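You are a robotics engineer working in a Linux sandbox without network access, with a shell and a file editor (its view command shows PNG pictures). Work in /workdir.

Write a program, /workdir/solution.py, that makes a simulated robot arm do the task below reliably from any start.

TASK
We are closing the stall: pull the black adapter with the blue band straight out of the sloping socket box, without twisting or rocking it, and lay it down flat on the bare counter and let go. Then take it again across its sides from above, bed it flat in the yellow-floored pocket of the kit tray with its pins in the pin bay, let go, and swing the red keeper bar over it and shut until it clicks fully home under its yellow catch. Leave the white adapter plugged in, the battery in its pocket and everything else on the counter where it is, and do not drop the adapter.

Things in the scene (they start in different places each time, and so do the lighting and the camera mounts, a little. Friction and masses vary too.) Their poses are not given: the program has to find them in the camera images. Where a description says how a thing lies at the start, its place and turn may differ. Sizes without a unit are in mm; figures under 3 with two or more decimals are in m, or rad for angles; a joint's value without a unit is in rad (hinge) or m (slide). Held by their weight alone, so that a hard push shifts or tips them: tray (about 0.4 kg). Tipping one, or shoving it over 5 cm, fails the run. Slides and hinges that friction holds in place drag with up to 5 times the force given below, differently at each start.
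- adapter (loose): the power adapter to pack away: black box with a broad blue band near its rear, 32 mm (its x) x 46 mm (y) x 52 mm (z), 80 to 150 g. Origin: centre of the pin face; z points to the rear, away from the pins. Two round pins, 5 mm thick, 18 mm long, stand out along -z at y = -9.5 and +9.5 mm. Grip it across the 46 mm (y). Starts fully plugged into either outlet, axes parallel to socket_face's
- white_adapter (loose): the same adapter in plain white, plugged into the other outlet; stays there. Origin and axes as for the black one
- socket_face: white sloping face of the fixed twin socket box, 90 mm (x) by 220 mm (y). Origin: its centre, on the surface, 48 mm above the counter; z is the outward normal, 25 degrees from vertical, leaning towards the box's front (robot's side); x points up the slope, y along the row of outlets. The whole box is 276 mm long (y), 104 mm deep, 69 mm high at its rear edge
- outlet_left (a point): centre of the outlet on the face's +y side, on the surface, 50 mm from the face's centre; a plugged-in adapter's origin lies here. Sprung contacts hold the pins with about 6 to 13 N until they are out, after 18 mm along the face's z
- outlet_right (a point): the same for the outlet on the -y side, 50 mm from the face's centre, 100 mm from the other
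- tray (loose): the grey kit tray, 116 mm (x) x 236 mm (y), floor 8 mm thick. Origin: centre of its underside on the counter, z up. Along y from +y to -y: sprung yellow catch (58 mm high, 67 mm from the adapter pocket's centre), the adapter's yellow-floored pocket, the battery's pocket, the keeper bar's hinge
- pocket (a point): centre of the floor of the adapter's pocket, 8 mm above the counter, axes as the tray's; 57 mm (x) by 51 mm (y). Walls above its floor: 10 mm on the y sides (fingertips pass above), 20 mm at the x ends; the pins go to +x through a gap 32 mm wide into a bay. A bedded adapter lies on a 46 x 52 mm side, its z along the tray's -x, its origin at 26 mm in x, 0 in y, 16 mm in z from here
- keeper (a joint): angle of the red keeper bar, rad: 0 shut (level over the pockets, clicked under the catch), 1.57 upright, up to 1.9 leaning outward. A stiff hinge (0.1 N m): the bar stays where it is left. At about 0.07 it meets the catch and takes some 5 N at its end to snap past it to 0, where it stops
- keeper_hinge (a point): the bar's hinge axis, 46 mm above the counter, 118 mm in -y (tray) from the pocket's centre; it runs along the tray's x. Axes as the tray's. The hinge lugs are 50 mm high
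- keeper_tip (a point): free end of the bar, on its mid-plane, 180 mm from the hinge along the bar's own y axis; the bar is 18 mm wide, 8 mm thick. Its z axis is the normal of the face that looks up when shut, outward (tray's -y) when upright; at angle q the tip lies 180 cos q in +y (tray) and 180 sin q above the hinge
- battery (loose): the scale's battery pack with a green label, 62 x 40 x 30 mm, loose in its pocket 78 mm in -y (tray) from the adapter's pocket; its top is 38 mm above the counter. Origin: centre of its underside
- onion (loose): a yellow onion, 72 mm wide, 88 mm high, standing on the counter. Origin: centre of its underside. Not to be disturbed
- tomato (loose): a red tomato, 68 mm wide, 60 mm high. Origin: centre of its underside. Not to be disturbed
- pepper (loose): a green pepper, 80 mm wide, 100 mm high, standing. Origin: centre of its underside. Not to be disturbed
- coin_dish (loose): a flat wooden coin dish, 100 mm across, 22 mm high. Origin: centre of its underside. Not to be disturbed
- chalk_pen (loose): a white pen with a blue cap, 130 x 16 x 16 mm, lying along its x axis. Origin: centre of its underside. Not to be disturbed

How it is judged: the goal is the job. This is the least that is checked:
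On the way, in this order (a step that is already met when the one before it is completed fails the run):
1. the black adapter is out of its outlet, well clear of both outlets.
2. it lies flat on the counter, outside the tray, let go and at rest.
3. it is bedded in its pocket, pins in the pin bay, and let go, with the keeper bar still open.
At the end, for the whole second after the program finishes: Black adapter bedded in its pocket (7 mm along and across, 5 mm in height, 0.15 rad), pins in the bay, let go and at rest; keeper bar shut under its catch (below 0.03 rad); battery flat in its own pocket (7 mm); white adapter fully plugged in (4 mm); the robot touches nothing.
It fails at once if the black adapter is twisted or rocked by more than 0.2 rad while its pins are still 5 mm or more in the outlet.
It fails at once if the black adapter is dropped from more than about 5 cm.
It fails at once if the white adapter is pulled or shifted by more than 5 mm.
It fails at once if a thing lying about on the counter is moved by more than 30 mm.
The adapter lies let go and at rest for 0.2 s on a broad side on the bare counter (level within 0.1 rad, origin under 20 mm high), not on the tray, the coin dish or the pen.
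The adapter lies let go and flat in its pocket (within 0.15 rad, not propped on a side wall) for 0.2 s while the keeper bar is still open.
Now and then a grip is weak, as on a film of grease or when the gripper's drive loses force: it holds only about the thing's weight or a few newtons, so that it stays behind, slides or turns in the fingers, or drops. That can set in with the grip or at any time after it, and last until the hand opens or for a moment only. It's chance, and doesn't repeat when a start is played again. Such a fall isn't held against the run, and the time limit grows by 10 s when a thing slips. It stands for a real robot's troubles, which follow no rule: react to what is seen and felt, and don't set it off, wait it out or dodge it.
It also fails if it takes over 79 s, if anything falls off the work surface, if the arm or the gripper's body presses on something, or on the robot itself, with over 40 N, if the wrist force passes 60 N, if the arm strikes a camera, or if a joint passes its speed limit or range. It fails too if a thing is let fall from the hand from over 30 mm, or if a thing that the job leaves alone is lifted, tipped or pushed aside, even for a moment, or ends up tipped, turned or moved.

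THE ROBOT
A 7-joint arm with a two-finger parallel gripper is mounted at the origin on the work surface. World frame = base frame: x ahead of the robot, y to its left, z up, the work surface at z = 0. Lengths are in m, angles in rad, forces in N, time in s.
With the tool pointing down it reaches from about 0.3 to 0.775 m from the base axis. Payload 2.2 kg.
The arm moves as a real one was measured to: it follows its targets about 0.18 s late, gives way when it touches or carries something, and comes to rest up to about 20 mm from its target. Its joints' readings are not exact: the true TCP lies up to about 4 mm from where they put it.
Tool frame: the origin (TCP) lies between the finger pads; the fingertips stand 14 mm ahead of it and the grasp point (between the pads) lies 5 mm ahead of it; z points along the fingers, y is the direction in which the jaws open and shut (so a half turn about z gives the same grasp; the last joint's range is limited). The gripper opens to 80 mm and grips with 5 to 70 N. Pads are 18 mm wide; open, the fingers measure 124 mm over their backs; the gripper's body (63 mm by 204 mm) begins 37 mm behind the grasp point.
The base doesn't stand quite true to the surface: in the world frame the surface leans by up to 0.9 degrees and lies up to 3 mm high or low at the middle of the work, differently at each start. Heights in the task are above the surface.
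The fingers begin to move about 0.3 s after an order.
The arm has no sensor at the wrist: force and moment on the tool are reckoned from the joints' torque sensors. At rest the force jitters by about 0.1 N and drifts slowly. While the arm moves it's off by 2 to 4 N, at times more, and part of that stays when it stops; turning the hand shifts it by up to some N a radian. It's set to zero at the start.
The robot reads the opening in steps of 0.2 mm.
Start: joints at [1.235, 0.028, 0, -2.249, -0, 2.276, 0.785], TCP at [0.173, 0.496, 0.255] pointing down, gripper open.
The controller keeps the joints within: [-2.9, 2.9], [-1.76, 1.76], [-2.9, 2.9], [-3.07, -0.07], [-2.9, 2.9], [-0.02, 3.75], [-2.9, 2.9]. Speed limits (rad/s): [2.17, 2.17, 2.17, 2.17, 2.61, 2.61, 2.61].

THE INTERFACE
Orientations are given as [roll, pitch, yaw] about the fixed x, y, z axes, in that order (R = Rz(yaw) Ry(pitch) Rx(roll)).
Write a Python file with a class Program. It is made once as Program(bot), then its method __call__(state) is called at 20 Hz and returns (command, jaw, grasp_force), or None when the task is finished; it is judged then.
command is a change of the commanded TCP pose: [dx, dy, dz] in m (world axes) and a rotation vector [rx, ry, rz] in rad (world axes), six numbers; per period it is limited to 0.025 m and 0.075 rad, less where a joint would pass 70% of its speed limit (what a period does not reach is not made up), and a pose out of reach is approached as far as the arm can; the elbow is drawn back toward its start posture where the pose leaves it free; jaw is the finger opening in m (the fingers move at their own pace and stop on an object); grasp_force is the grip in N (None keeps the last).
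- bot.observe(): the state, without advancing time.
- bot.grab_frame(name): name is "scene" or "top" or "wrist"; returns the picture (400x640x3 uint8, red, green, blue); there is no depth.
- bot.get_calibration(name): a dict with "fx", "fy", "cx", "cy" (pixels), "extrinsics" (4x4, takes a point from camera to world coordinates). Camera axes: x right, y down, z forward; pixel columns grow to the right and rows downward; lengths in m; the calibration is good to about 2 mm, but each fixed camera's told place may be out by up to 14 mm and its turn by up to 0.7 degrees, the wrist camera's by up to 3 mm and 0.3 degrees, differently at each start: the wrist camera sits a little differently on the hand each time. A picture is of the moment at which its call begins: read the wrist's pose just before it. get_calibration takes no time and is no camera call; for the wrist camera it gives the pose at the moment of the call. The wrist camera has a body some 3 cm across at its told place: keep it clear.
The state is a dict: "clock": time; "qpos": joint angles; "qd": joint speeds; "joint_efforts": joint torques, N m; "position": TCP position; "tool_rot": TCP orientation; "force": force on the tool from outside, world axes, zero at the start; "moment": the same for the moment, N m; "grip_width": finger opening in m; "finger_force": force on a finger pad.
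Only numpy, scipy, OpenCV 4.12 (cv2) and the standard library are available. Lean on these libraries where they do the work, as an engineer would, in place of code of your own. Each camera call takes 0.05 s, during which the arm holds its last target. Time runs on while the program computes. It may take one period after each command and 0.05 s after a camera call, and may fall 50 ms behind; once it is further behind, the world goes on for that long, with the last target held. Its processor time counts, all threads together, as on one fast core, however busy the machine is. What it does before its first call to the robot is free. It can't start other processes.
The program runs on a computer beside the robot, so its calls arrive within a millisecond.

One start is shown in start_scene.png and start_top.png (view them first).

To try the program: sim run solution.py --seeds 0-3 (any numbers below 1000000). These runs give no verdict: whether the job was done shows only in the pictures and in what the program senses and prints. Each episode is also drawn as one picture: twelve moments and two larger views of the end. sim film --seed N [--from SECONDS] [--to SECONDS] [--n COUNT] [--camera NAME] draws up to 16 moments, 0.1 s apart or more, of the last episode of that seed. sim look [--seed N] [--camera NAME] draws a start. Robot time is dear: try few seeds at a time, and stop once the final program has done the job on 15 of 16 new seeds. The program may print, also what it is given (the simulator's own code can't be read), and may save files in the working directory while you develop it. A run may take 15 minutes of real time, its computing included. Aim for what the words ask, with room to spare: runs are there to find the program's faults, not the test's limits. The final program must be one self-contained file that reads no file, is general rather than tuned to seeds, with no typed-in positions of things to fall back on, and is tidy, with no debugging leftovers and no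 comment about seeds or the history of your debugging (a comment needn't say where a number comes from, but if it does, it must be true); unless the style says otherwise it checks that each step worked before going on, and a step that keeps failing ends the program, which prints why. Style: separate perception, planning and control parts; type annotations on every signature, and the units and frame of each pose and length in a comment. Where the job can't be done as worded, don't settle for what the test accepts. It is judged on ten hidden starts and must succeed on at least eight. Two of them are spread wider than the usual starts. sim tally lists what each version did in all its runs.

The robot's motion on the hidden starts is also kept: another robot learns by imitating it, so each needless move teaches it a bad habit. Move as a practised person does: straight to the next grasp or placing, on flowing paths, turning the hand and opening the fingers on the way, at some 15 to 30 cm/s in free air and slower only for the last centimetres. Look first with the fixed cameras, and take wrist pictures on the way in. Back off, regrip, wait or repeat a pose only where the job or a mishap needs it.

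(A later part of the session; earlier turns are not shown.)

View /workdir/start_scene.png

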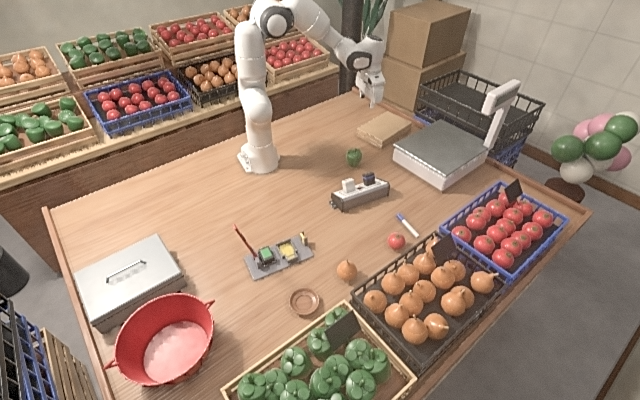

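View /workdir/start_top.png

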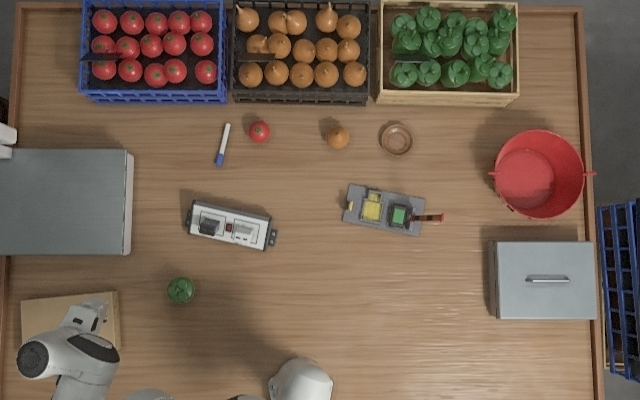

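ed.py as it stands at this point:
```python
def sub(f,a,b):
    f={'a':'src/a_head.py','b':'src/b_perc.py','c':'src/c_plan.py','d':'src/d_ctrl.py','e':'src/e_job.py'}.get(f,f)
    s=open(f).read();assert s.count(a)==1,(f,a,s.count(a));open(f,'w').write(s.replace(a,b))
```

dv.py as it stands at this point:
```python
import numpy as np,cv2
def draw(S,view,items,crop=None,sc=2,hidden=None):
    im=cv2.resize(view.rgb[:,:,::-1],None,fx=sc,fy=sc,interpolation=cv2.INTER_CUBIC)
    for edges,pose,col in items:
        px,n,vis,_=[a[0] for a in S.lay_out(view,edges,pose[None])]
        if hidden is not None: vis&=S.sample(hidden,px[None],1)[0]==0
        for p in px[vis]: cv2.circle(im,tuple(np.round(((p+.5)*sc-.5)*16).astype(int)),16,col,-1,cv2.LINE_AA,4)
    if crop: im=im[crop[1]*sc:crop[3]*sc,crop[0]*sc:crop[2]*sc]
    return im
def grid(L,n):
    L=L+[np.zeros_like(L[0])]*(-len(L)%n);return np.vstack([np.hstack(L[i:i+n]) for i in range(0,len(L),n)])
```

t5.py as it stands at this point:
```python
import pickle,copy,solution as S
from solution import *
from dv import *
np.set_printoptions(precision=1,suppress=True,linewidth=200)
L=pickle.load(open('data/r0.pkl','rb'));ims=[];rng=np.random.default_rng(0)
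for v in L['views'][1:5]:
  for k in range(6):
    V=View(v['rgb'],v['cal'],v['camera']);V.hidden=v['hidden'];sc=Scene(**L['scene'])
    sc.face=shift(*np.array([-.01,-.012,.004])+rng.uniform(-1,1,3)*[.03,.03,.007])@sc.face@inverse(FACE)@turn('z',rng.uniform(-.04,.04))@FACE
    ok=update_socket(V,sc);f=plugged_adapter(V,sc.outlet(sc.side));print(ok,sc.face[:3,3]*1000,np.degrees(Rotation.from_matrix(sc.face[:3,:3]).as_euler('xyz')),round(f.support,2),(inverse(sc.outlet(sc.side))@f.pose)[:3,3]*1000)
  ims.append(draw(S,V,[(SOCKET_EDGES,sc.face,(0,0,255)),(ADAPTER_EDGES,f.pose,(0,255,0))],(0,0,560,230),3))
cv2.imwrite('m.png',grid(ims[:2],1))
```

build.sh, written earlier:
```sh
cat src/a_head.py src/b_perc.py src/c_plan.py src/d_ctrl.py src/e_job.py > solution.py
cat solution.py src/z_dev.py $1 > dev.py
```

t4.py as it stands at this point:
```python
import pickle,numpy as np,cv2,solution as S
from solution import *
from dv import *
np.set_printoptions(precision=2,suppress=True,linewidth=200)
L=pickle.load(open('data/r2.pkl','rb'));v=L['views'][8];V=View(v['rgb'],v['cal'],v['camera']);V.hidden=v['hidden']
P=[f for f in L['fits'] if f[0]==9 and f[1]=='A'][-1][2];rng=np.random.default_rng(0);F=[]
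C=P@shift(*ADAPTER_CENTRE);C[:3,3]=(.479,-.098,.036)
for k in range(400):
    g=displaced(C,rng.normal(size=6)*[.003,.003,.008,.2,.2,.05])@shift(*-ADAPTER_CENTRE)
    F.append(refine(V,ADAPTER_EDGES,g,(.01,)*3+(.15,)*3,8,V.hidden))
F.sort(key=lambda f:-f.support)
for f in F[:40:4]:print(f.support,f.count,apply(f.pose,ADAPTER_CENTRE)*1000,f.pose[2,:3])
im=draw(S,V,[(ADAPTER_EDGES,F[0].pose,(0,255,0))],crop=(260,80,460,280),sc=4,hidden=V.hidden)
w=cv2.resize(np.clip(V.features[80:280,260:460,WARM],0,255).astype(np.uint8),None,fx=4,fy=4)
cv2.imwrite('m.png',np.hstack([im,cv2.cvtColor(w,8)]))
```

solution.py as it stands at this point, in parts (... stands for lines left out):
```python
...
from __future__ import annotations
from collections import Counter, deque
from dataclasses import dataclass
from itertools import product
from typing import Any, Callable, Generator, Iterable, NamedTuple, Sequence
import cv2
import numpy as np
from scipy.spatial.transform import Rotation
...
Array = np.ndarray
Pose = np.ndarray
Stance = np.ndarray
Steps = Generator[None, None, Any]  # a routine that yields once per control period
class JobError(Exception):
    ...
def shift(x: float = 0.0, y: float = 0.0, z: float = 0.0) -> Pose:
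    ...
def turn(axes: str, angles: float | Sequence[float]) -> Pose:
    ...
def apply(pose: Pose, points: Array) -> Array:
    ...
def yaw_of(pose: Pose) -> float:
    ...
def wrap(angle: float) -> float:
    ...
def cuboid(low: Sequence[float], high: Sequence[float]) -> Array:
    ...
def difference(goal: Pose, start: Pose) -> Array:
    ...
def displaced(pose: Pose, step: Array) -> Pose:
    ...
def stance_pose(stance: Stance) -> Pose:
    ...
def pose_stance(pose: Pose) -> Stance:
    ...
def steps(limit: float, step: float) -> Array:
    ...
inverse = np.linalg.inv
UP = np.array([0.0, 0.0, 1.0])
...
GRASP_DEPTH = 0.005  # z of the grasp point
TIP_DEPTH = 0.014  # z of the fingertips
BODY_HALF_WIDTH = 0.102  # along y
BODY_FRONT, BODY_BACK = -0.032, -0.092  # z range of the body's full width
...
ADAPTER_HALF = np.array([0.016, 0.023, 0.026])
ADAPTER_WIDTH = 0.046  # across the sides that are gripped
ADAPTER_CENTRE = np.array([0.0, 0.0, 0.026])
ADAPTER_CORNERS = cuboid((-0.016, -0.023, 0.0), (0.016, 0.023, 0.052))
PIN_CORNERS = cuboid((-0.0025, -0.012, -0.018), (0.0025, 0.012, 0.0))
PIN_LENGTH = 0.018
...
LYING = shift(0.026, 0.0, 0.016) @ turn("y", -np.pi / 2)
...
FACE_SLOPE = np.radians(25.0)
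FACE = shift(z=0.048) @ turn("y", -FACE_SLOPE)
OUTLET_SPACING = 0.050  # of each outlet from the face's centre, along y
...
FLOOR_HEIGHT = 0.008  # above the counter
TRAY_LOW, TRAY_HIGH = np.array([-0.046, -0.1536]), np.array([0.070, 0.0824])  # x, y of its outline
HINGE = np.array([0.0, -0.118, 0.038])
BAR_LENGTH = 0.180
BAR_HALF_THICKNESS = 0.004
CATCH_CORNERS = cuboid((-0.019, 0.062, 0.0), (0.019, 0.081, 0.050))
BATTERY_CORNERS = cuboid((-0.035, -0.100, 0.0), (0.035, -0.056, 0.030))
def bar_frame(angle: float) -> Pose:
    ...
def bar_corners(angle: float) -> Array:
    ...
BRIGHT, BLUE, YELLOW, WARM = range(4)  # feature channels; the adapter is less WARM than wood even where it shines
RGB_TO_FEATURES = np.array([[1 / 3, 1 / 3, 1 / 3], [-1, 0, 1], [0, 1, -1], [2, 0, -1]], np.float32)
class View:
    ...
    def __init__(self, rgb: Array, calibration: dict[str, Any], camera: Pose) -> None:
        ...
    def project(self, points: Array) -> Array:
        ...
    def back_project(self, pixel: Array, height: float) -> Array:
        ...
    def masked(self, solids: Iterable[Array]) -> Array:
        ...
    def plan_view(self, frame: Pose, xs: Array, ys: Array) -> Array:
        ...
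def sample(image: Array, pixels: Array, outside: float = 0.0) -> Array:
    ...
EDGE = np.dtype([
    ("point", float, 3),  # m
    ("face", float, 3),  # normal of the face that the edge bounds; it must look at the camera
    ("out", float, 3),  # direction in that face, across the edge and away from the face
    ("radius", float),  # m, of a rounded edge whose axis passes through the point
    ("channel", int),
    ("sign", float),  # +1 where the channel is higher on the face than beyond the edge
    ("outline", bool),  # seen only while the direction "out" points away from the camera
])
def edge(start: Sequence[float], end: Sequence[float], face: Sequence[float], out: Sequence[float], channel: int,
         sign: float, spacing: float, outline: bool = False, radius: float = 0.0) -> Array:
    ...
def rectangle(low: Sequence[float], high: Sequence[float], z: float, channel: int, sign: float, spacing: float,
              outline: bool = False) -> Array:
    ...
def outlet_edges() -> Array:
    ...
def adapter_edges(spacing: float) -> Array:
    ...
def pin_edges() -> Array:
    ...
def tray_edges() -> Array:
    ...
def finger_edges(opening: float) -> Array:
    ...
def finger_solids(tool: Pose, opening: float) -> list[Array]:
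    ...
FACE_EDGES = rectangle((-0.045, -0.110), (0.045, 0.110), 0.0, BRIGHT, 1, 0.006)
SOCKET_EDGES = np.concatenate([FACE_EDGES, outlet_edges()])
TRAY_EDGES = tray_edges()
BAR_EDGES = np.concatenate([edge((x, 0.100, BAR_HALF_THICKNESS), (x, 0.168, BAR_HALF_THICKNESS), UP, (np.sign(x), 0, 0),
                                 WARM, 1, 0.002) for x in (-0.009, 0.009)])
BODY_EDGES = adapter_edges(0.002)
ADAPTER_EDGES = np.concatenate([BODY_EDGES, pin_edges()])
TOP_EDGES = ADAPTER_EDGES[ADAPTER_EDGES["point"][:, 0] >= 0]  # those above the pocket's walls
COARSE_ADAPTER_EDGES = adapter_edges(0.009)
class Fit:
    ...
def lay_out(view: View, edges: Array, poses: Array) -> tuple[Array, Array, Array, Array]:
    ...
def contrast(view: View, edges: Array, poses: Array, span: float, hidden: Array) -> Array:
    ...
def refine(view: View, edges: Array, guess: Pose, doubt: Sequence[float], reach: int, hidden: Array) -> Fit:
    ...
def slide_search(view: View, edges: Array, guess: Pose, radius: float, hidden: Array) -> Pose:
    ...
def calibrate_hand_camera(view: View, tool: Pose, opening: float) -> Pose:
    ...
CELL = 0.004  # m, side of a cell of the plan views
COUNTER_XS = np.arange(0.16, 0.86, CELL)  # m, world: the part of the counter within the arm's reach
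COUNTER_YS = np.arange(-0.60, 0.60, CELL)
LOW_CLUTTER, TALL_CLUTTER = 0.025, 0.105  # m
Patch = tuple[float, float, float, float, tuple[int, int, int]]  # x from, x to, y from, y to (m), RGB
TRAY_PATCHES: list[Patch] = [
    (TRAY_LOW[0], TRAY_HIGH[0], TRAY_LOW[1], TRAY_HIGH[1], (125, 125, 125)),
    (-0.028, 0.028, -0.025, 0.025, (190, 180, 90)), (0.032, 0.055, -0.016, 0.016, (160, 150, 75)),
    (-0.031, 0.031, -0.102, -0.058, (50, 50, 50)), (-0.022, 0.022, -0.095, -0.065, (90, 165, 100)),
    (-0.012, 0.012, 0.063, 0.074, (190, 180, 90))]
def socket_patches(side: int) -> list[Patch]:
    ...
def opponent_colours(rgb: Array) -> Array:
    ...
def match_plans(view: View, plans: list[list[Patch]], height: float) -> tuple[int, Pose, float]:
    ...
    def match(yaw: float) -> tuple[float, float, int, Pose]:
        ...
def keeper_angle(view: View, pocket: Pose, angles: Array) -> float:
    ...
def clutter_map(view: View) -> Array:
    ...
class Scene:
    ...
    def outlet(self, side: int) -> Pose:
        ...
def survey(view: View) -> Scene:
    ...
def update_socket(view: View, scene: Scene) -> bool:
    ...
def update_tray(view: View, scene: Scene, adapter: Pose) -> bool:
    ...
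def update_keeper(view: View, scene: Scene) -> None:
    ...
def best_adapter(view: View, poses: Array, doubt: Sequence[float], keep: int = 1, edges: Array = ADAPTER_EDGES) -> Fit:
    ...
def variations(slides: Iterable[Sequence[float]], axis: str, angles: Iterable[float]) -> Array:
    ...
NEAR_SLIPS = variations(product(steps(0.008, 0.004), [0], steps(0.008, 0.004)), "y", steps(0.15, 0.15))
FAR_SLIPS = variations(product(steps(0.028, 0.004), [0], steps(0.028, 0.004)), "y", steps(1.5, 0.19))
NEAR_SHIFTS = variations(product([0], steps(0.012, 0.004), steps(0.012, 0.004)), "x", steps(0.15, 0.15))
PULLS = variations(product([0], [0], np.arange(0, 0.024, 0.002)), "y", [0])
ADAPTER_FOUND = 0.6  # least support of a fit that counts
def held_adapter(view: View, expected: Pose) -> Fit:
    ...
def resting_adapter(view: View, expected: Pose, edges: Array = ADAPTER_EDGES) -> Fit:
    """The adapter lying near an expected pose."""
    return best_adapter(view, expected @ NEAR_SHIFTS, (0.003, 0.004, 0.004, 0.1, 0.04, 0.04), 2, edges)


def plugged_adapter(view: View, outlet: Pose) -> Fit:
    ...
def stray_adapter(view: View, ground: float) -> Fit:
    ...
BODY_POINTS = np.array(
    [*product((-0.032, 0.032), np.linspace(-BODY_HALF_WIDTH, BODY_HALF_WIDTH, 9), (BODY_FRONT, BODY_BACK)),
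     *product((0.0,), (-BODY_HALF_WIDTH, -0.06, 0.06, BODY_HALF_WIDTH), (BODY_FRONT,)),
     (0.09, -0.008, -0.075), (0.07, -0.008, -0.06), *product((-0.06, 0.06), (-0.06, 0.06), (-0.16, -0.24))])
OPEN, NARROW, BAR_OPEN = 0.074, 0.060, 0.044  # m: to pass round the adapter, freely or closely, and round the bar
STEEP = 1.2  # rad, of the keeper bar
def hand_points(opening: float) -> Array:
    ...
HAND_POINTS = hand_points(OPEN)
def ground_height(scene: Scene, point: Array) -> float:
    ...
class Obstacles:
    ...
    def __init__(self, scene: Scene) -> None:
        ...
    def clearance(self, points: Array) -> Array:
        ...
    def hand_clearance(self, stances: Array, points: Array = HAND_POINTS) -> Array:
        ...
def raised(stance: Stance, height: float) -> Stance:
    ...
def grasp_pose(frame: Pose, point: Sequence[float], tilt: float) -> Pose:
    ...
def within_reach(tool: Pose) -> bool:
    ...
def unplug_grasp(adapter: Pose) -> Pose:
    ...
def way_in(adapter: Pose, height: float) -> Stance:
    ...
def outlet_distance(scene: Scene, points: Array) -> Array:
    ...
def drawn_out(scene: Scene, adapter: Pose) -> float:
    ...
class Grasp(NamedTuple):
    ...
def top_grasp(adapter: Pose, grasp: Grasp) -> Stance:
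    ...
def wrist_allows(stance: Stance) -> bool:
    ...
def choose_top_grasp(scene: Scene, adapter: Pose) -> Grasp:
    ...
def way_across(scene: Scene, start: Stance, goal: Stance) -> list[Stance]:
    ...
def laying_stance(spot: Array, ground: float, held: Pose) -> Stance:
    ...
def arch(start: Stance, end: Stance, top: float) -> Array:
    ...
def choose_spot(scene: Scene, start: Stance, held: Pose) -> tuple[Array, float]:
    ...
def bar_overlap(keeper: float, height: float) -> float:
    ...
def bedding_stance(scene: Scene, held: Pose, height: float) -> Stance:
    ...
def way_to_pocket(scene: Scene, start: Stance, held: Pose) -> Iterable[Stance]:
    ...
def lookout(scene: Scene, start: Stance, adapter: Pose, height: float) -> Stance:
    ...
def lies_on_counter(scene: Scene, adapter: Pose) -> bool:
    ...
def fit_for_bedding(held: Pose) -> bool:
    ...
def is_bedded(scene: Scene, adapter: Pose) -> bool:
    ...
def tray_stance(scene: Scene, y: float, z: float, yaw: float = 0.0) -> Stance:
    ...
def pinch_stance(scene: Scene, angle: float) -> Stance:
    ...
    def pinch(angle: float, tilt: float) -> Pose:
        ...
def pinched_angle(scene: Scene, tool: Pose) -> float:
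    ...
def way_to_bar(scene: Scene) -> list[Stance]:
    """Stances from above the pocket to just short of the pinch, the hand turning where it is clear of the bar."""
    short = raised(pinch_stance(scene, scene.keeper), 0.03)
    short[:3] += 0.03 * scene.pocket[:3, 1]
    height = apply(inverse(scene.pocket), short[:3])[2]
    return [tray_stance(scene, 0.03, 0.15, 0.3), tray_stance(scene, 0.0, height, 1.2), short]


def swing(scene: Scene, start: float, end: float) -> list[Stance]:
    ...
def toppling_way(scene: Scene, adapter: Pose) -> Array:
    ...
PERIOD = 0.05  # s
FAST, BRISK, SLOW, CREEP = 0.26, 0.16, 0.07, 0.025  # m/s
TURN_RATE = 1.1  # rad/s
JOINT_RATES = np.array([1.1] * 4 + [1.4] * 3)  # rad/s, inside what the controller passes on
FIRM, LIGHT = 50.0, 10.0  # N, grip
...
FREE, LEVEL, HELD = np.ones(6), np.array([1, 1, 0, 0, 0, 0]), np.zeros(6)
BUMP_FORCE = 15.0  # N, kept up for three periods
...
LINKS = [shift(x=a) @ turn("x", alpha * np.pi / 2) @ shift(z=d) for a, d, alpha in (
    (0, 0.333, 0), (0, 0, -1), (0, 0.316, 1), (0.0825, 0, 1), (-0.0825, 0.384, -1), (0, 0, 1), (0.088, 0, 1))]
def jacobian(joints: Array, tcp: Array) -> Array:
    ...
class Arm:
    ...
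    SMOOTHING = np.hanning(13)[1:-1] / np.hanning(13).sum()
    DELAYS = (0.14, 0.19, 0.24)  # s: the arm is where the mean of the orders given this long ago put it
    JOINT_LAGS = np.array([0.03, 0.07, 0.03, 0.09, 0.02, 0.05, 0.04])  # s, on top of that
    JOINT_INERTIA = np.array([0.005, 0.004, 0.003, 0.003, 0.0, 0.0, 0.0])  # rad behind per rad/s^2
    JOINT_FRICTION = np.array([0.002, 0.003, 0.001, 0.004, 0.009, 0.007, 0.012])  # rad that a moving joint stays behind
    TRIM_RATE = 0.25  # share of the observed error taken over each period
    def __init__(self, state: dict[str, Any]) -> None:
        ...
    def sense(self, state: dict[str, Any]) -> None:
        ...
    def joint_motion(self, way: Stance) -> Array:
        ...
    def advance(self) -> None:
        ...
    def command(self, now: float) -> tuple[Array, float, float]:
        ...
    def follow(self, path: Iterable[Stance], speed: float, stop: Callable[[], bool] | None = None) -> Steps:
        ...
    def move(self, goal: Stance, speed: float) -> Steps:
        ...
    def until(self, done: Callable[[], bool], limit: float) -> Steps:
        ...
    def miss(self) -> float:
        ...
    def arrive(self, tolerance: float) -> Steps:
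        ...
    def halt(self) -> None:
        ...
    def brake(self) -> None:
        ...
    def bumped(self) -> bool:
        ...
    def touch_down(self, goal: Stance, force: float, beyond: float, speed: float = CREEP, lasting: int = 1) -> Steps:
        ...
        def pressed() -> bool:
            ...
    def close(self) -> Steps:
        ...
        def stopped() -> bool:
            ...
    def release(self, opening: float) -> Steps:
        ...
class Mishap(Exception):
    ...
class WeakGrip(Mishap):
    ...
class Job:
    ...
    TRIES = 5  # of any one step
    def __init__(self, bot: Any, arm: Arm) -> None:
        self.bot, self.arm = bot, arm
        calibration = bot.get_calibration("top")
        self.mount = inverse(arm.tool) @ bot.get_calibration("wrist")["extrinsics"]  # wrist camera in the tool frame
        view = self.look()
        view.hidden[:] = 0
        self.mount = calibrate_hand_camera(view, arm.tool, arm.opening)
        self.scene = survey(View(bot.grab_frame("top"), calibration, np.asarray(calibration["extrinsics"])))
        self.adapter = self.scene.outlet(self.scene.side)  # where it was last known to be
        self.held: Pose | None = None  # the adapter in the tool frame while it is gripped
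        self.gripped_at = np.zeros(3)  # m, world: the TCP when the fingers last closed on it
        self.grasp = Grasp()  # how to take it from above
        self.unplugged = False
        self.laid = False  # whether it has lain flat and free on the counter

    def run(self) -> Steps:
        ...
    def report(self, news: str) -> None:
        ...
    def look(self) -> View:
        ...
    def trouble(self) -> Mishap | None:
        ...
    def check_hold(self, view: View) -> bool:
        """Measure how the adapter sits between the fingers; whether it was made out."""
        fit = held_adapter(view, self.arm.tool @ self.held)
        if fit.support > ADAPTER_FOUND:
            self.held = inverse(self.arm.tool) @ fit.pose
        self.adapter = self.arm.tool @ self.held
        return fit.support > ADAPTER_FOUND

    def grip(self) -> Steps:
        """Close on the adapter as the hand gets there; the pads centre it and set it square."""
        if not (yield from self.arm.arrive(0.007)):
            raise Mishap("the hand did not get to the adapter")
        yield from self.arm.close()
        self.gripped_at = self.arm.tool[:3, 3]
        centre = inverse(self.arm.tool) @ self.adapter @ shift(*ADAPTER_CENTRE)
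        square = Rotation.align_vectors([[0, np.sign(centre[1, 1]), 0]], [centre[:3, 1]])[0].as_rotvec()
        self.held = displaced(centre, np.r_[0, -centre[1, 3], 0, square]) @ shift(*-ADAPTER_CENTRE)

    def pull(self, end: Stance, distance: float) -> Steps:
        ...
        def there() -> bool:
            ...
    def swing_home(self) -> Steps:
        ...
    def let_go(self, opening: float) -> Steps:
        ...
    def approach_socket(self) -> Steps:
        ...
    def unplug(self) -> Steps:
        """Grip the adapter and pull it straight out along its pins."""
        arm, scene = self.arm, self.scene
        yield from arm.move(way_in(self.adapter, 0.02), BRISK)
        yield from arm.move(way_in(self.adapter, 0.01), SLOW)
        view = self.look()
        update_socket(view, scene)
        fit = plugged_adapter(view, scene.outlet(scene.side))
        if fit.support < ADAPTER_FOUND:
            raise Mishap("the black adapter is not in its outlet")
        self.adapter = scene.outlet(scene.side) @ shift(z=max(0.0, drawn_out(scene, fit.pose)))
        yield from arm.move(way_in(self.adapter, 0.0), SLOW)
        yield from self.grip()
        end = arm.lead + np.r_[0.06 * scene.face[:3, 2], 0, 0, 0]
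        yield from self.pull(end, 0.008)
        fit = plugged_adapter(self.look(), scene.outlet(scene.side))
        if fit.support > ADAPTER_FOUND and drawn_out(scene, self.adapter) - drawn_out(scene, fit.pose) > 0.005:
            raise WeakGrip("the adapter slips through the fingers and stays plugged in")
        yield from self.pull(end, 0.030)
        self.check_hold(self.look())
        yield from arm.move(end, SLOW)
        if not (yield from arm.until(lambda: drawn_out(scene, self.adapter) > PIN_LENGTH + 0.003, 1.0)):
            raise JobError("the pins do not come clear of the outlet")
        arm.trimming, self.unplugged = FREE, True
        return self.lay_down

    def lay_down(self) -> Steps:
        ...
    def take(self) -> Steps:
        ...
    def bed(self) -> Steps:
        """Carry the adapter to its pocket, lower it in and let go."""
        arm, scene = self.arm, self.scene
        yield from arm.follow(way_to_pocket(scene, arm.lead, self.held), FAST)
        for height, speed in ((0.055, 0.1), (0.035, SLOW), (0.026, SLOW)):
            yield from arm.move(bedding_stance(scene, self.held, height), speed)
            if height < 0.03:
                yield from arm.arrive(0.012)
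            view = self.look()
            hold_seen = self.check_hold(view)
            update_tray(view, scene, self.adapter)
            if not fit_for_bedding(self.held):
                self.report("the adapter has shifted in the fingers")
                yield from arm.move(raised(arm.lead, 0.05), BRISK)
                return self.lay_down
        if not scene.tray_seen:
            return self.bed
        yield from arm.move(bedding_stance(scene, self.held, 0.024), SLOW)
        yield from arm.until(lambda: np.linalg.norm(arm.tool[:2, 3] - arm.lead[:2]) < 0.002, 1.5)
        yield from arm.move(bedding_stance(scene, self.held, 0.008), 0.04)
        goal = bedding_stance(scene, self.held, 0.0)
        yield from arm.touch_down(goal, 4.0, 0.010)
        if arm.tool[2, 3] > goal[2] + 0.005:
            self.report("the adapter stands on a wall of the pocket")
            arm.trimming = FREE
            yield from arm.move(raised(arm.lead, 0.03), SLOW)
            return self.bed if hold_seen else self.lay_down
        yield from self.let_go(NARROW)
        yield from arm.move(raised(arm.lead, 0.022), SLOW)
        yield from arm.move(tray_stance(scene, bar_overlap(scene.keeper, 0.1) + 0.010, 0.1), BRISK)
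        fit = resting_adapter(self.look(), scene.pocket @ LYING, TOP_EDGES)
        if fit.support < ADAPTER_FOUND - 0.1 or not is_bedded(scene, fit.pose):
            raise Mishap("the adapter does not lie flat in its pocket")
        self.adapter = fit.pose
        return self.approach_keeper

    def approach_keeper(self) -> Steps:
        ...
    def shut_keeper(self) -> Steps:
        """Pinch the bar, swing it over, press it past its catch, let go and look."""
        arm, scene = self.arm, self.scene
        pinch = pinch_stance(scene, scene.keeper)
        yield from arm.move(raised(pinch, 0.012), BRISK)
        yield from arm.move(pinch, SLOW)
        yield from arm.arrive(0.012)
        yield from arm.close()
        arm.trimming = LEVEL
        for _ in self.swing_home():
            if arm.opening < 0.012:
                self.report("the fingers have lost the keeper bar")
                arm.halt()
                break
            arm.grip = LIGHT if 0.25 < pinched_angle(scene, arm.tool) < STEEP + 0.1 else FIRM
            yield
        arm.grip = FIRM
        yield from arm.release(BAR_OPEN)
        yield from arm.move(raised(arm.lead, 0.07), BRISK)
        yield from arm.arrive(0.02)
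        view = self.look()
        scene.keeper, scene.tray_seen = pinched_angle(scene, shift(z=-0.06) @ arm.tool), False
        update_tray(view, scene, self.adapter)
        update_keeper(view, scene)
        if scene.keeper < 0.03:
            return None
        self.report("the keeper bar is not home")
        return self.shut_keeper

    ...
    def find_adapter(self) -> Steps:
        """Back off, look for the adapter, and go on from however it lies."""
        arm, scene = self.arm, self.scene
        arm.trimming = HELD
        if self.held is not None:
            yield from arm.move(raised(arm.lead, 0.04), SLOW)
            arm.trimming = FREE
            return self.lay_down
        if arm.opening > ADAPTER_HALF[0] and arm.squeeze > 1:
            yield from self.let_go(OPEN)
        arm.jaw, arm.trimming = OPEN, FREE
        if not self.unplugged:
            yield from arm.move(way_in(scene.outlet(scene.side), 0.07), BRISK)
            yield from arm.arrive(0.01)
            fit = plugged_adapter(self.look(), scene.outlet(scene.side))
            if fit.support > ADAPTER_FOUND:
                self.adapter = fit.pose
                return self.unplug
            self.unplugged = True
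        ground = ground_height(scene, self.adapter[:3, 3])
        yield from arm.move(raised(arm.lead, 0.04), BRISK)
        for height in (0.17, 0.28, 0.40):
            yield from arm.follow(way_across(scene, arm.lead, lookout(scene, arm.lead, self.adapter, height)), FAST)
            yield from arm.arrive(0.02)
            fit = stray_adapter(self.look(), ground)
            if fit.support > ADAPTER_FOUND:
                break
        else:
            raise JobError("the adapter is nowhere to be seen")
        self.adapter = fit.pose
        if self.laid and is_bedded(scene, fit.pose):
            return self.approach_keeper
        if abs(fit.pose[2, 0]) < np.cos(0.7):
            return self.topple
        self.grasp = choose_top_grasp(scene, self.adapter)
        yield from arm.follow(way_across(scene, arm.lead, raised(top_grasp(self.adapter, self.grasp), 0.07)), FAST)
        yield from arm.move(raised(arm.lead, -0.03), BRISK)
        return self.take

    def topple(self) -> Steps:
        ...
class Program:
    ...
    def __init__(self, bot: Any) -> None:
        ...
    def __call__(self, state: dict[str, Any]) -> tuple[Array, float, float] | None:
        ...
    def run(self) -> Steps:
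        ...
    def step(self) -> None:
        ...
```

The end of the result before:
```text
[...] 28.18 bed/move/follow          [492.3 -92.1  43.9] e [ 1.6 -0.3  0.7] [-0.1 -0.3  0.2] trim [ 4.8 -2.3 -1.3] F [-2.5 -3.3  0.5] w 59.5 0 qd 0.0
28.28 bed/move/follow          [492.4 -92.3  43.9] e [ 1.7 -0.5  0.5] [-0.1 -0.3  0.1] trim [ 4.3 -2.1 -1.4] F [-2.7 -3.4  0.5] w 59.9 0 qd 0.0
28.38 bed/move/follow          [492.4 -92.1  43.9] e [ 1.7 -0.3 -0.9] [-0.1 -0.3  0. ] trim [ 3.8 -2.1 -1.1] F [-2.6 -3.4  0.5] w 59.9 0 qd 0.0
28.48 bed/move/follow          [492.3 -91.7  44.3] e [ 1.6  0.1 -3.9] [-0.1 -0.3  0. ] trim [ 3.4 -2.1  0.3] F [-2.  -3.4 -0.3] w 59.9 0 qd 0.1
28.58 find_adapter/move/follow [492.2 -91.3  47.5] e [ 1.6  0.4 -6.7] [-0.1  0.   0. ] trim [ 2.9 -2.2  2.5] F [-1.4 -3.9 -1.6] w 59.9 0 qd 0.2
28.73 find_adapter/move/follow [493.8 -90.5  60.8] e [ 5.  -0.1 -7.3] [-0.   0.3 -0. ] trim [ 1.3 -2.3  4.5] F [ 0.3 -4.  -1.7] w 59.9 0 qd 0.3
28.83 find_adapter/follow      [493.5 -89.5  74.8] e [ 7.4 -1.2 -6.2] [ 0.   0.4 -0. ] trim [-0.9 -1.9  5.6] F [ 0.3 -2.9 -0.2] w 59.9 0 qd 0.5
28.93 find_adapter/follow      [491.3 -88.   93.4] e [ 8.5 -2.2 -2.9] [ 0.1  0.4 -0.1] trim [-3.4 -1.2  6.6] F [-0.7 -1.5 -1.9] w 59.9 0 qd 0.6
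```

```bash
cd /workdir; python3 - <<'E'
from ed import sub
sub('b','''    return best_adapter(view, expected @ NEAR_SHIFTS, (0.003, 0.004, 0.004, 0.1, 0.04, 0.04), 2, edges)
''','''    doubt = (0.003, 0.004, 0.004, 0.1, 0.04, 0.04)
    fit = best_adapter(view, expected @ NEAR_SHIFTS, doubt, 2, edges)
    if fit.support > ADAPTER_FOUND + 0.1:
        return fit
    others = [best_adapter(view, shift(z=rise) @ expected @ NEAR_SHIFTS, doubt, 2, edges) for rise in (-0.016, -0.008, 0.008)]
    return max(fit, *others, key=lambda each: each.support)
''')
sub('e','''        fit = resting_adapter(self.look(), scene.pocket @ LYING, TOP_EDGES)
        if fit.support < ADAPTER_FOUND - 0.1 or not is_bedded(scene, fit.pose):
            raise Mishap("the adapter does not lie flat in its pocket")
        self.adapter = fit.pose
''','''        yield from arm.move(tray_stance(scene, 0.03, 0.15, 0.3), BRISK)
        if not self.sees_bedded(self.look()):
            raise Mishap("the adapter does not lie flat in its pocket")
''')
sub('e','''    def grip(self)''','''    def sees_bedded(self, view: View) -> bool:
        """Whether the view shows the adapter flat in its pocket."""
        fit = resting_adapter(view, self.scene.pocket @ LYING, TOP_EDGES)
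        return fit.support > ADAPTER_FOUND - 0.1 and is_bedded(self.scene, fit.pose)

    def grip(self)''')
sub('e','''            fit = stray_adapter(self.look(), ground)
''','''            view = self.look()
            if self.laid and scene.tray_seen and self.sees_bedded(view):
                return self.approach_keeper
            fit = stray_adapter(view, ground)
''')
sub('e','''        if self.laid and is_bedded(scene, fit.pose):
            return self.approach_keeper
''','')
sub('e',"update_tray(view, scene, self.adapter)\n        update_keeper","update_tray(view, scene, scene.pocket @ LYING)\n        update_keeper")
sub('c',"return [tray_stance(scene, 0.03, 0.15, 0.3), tray_stance(scene, 0.0, height, 1.2), short]","return [tray_stance(scene, 0.0, height, 1.2), short]")
sub('c',"Stances from above the pocket to just","Stances from well above the pocket to just")
E
sh build.sh; cat > t5.py <<'E'
import pickle,sys,time,numpy as np,cv2,solution as S
from solution import *
from dv import *
np.set_printoptions(precision=2,suppress=True,linewidth=200)
ims=[]
L=pickle.load(open(f'data/r2.pkl','rb'));sc=Scene(**L['scene']);sc.pocket=[f for f in L['fits'] if f[0]==15 and f[1]=='T'][-1][2]
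for i in (8,9,10,13,14,16,17,18,19,20,21,25,12):
    v=L['views'][int(i)];V=View(v['rgb'],v['cal'],v['camera']);V.hidden=v['hidden']
    t=time.time()
    if i==12: f=resting_adapter(V,[f for f in L['fits'] if f[0]==12 and f[1]=='A'][-1][2])
    else: f=resting_adapter(V,sc.pocket@LYING,TOP_EDGES)
    print(i,'%.2fs %.2f'%(time.time()-t,f.support),f.count,f.pose[2,:3],apply(inverse(sc.pocket)@f.pose,ADAPTER_CENTRE)*1000,is_bedded(sc,f.pose))
E
python3 t5.py
```

```text
8 0.03s 0.17 21 [ 1.   -0.01  0.  ] [7.86 4.73 7.22] False
9 0.03s 0.34 45 [ 1. -0. -0.] [-8.97 -4.44 -2.41] False
10 0.03s 0.29 33 [ 1.   -0.02 -0.  ] [-6.39  1.07 15.35] False
13 0.03s 0.23 29 [1.   0.   0.07] [-4.84  9.15 23.67] False
14 0.03s 0.35 44 [ 1.   -0.01 -0.03] [ 3.23 -3.15 22.49] False
16 0.03s 0.77 75 [ 1.   -0.01  0.  ] [ 1.86 -1.14 15.81] True
17 0.03s 0.68 85 [ 1.   -0.01  0.01] [-1.66 -8.92 10.72] False
18 0.01s 0.87 115 [1.   0.   0.04] [ 0.84 -3.38 14.06] True
19 0.03s 0.60 79 [ 1.   -0.02  0.09] [ 2.38 -4.82 29.75] False
20 0.03s 0.70 94 [ 1.   -0.    0.01] [-1.72 -9.12  9.29] False
21 0.01s 0.90 121 [1.   0.01 0.04] [ 1.19 -2.93 14.2 ] True
25 0.01s 0.85 98 [ 1.   -0.01 -0.01] [ 2.98 -2.47 16.26] True
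12 0.04s 0.79 133 [1.   0.   0.01] [-55.56 172.76  10.34] False
```

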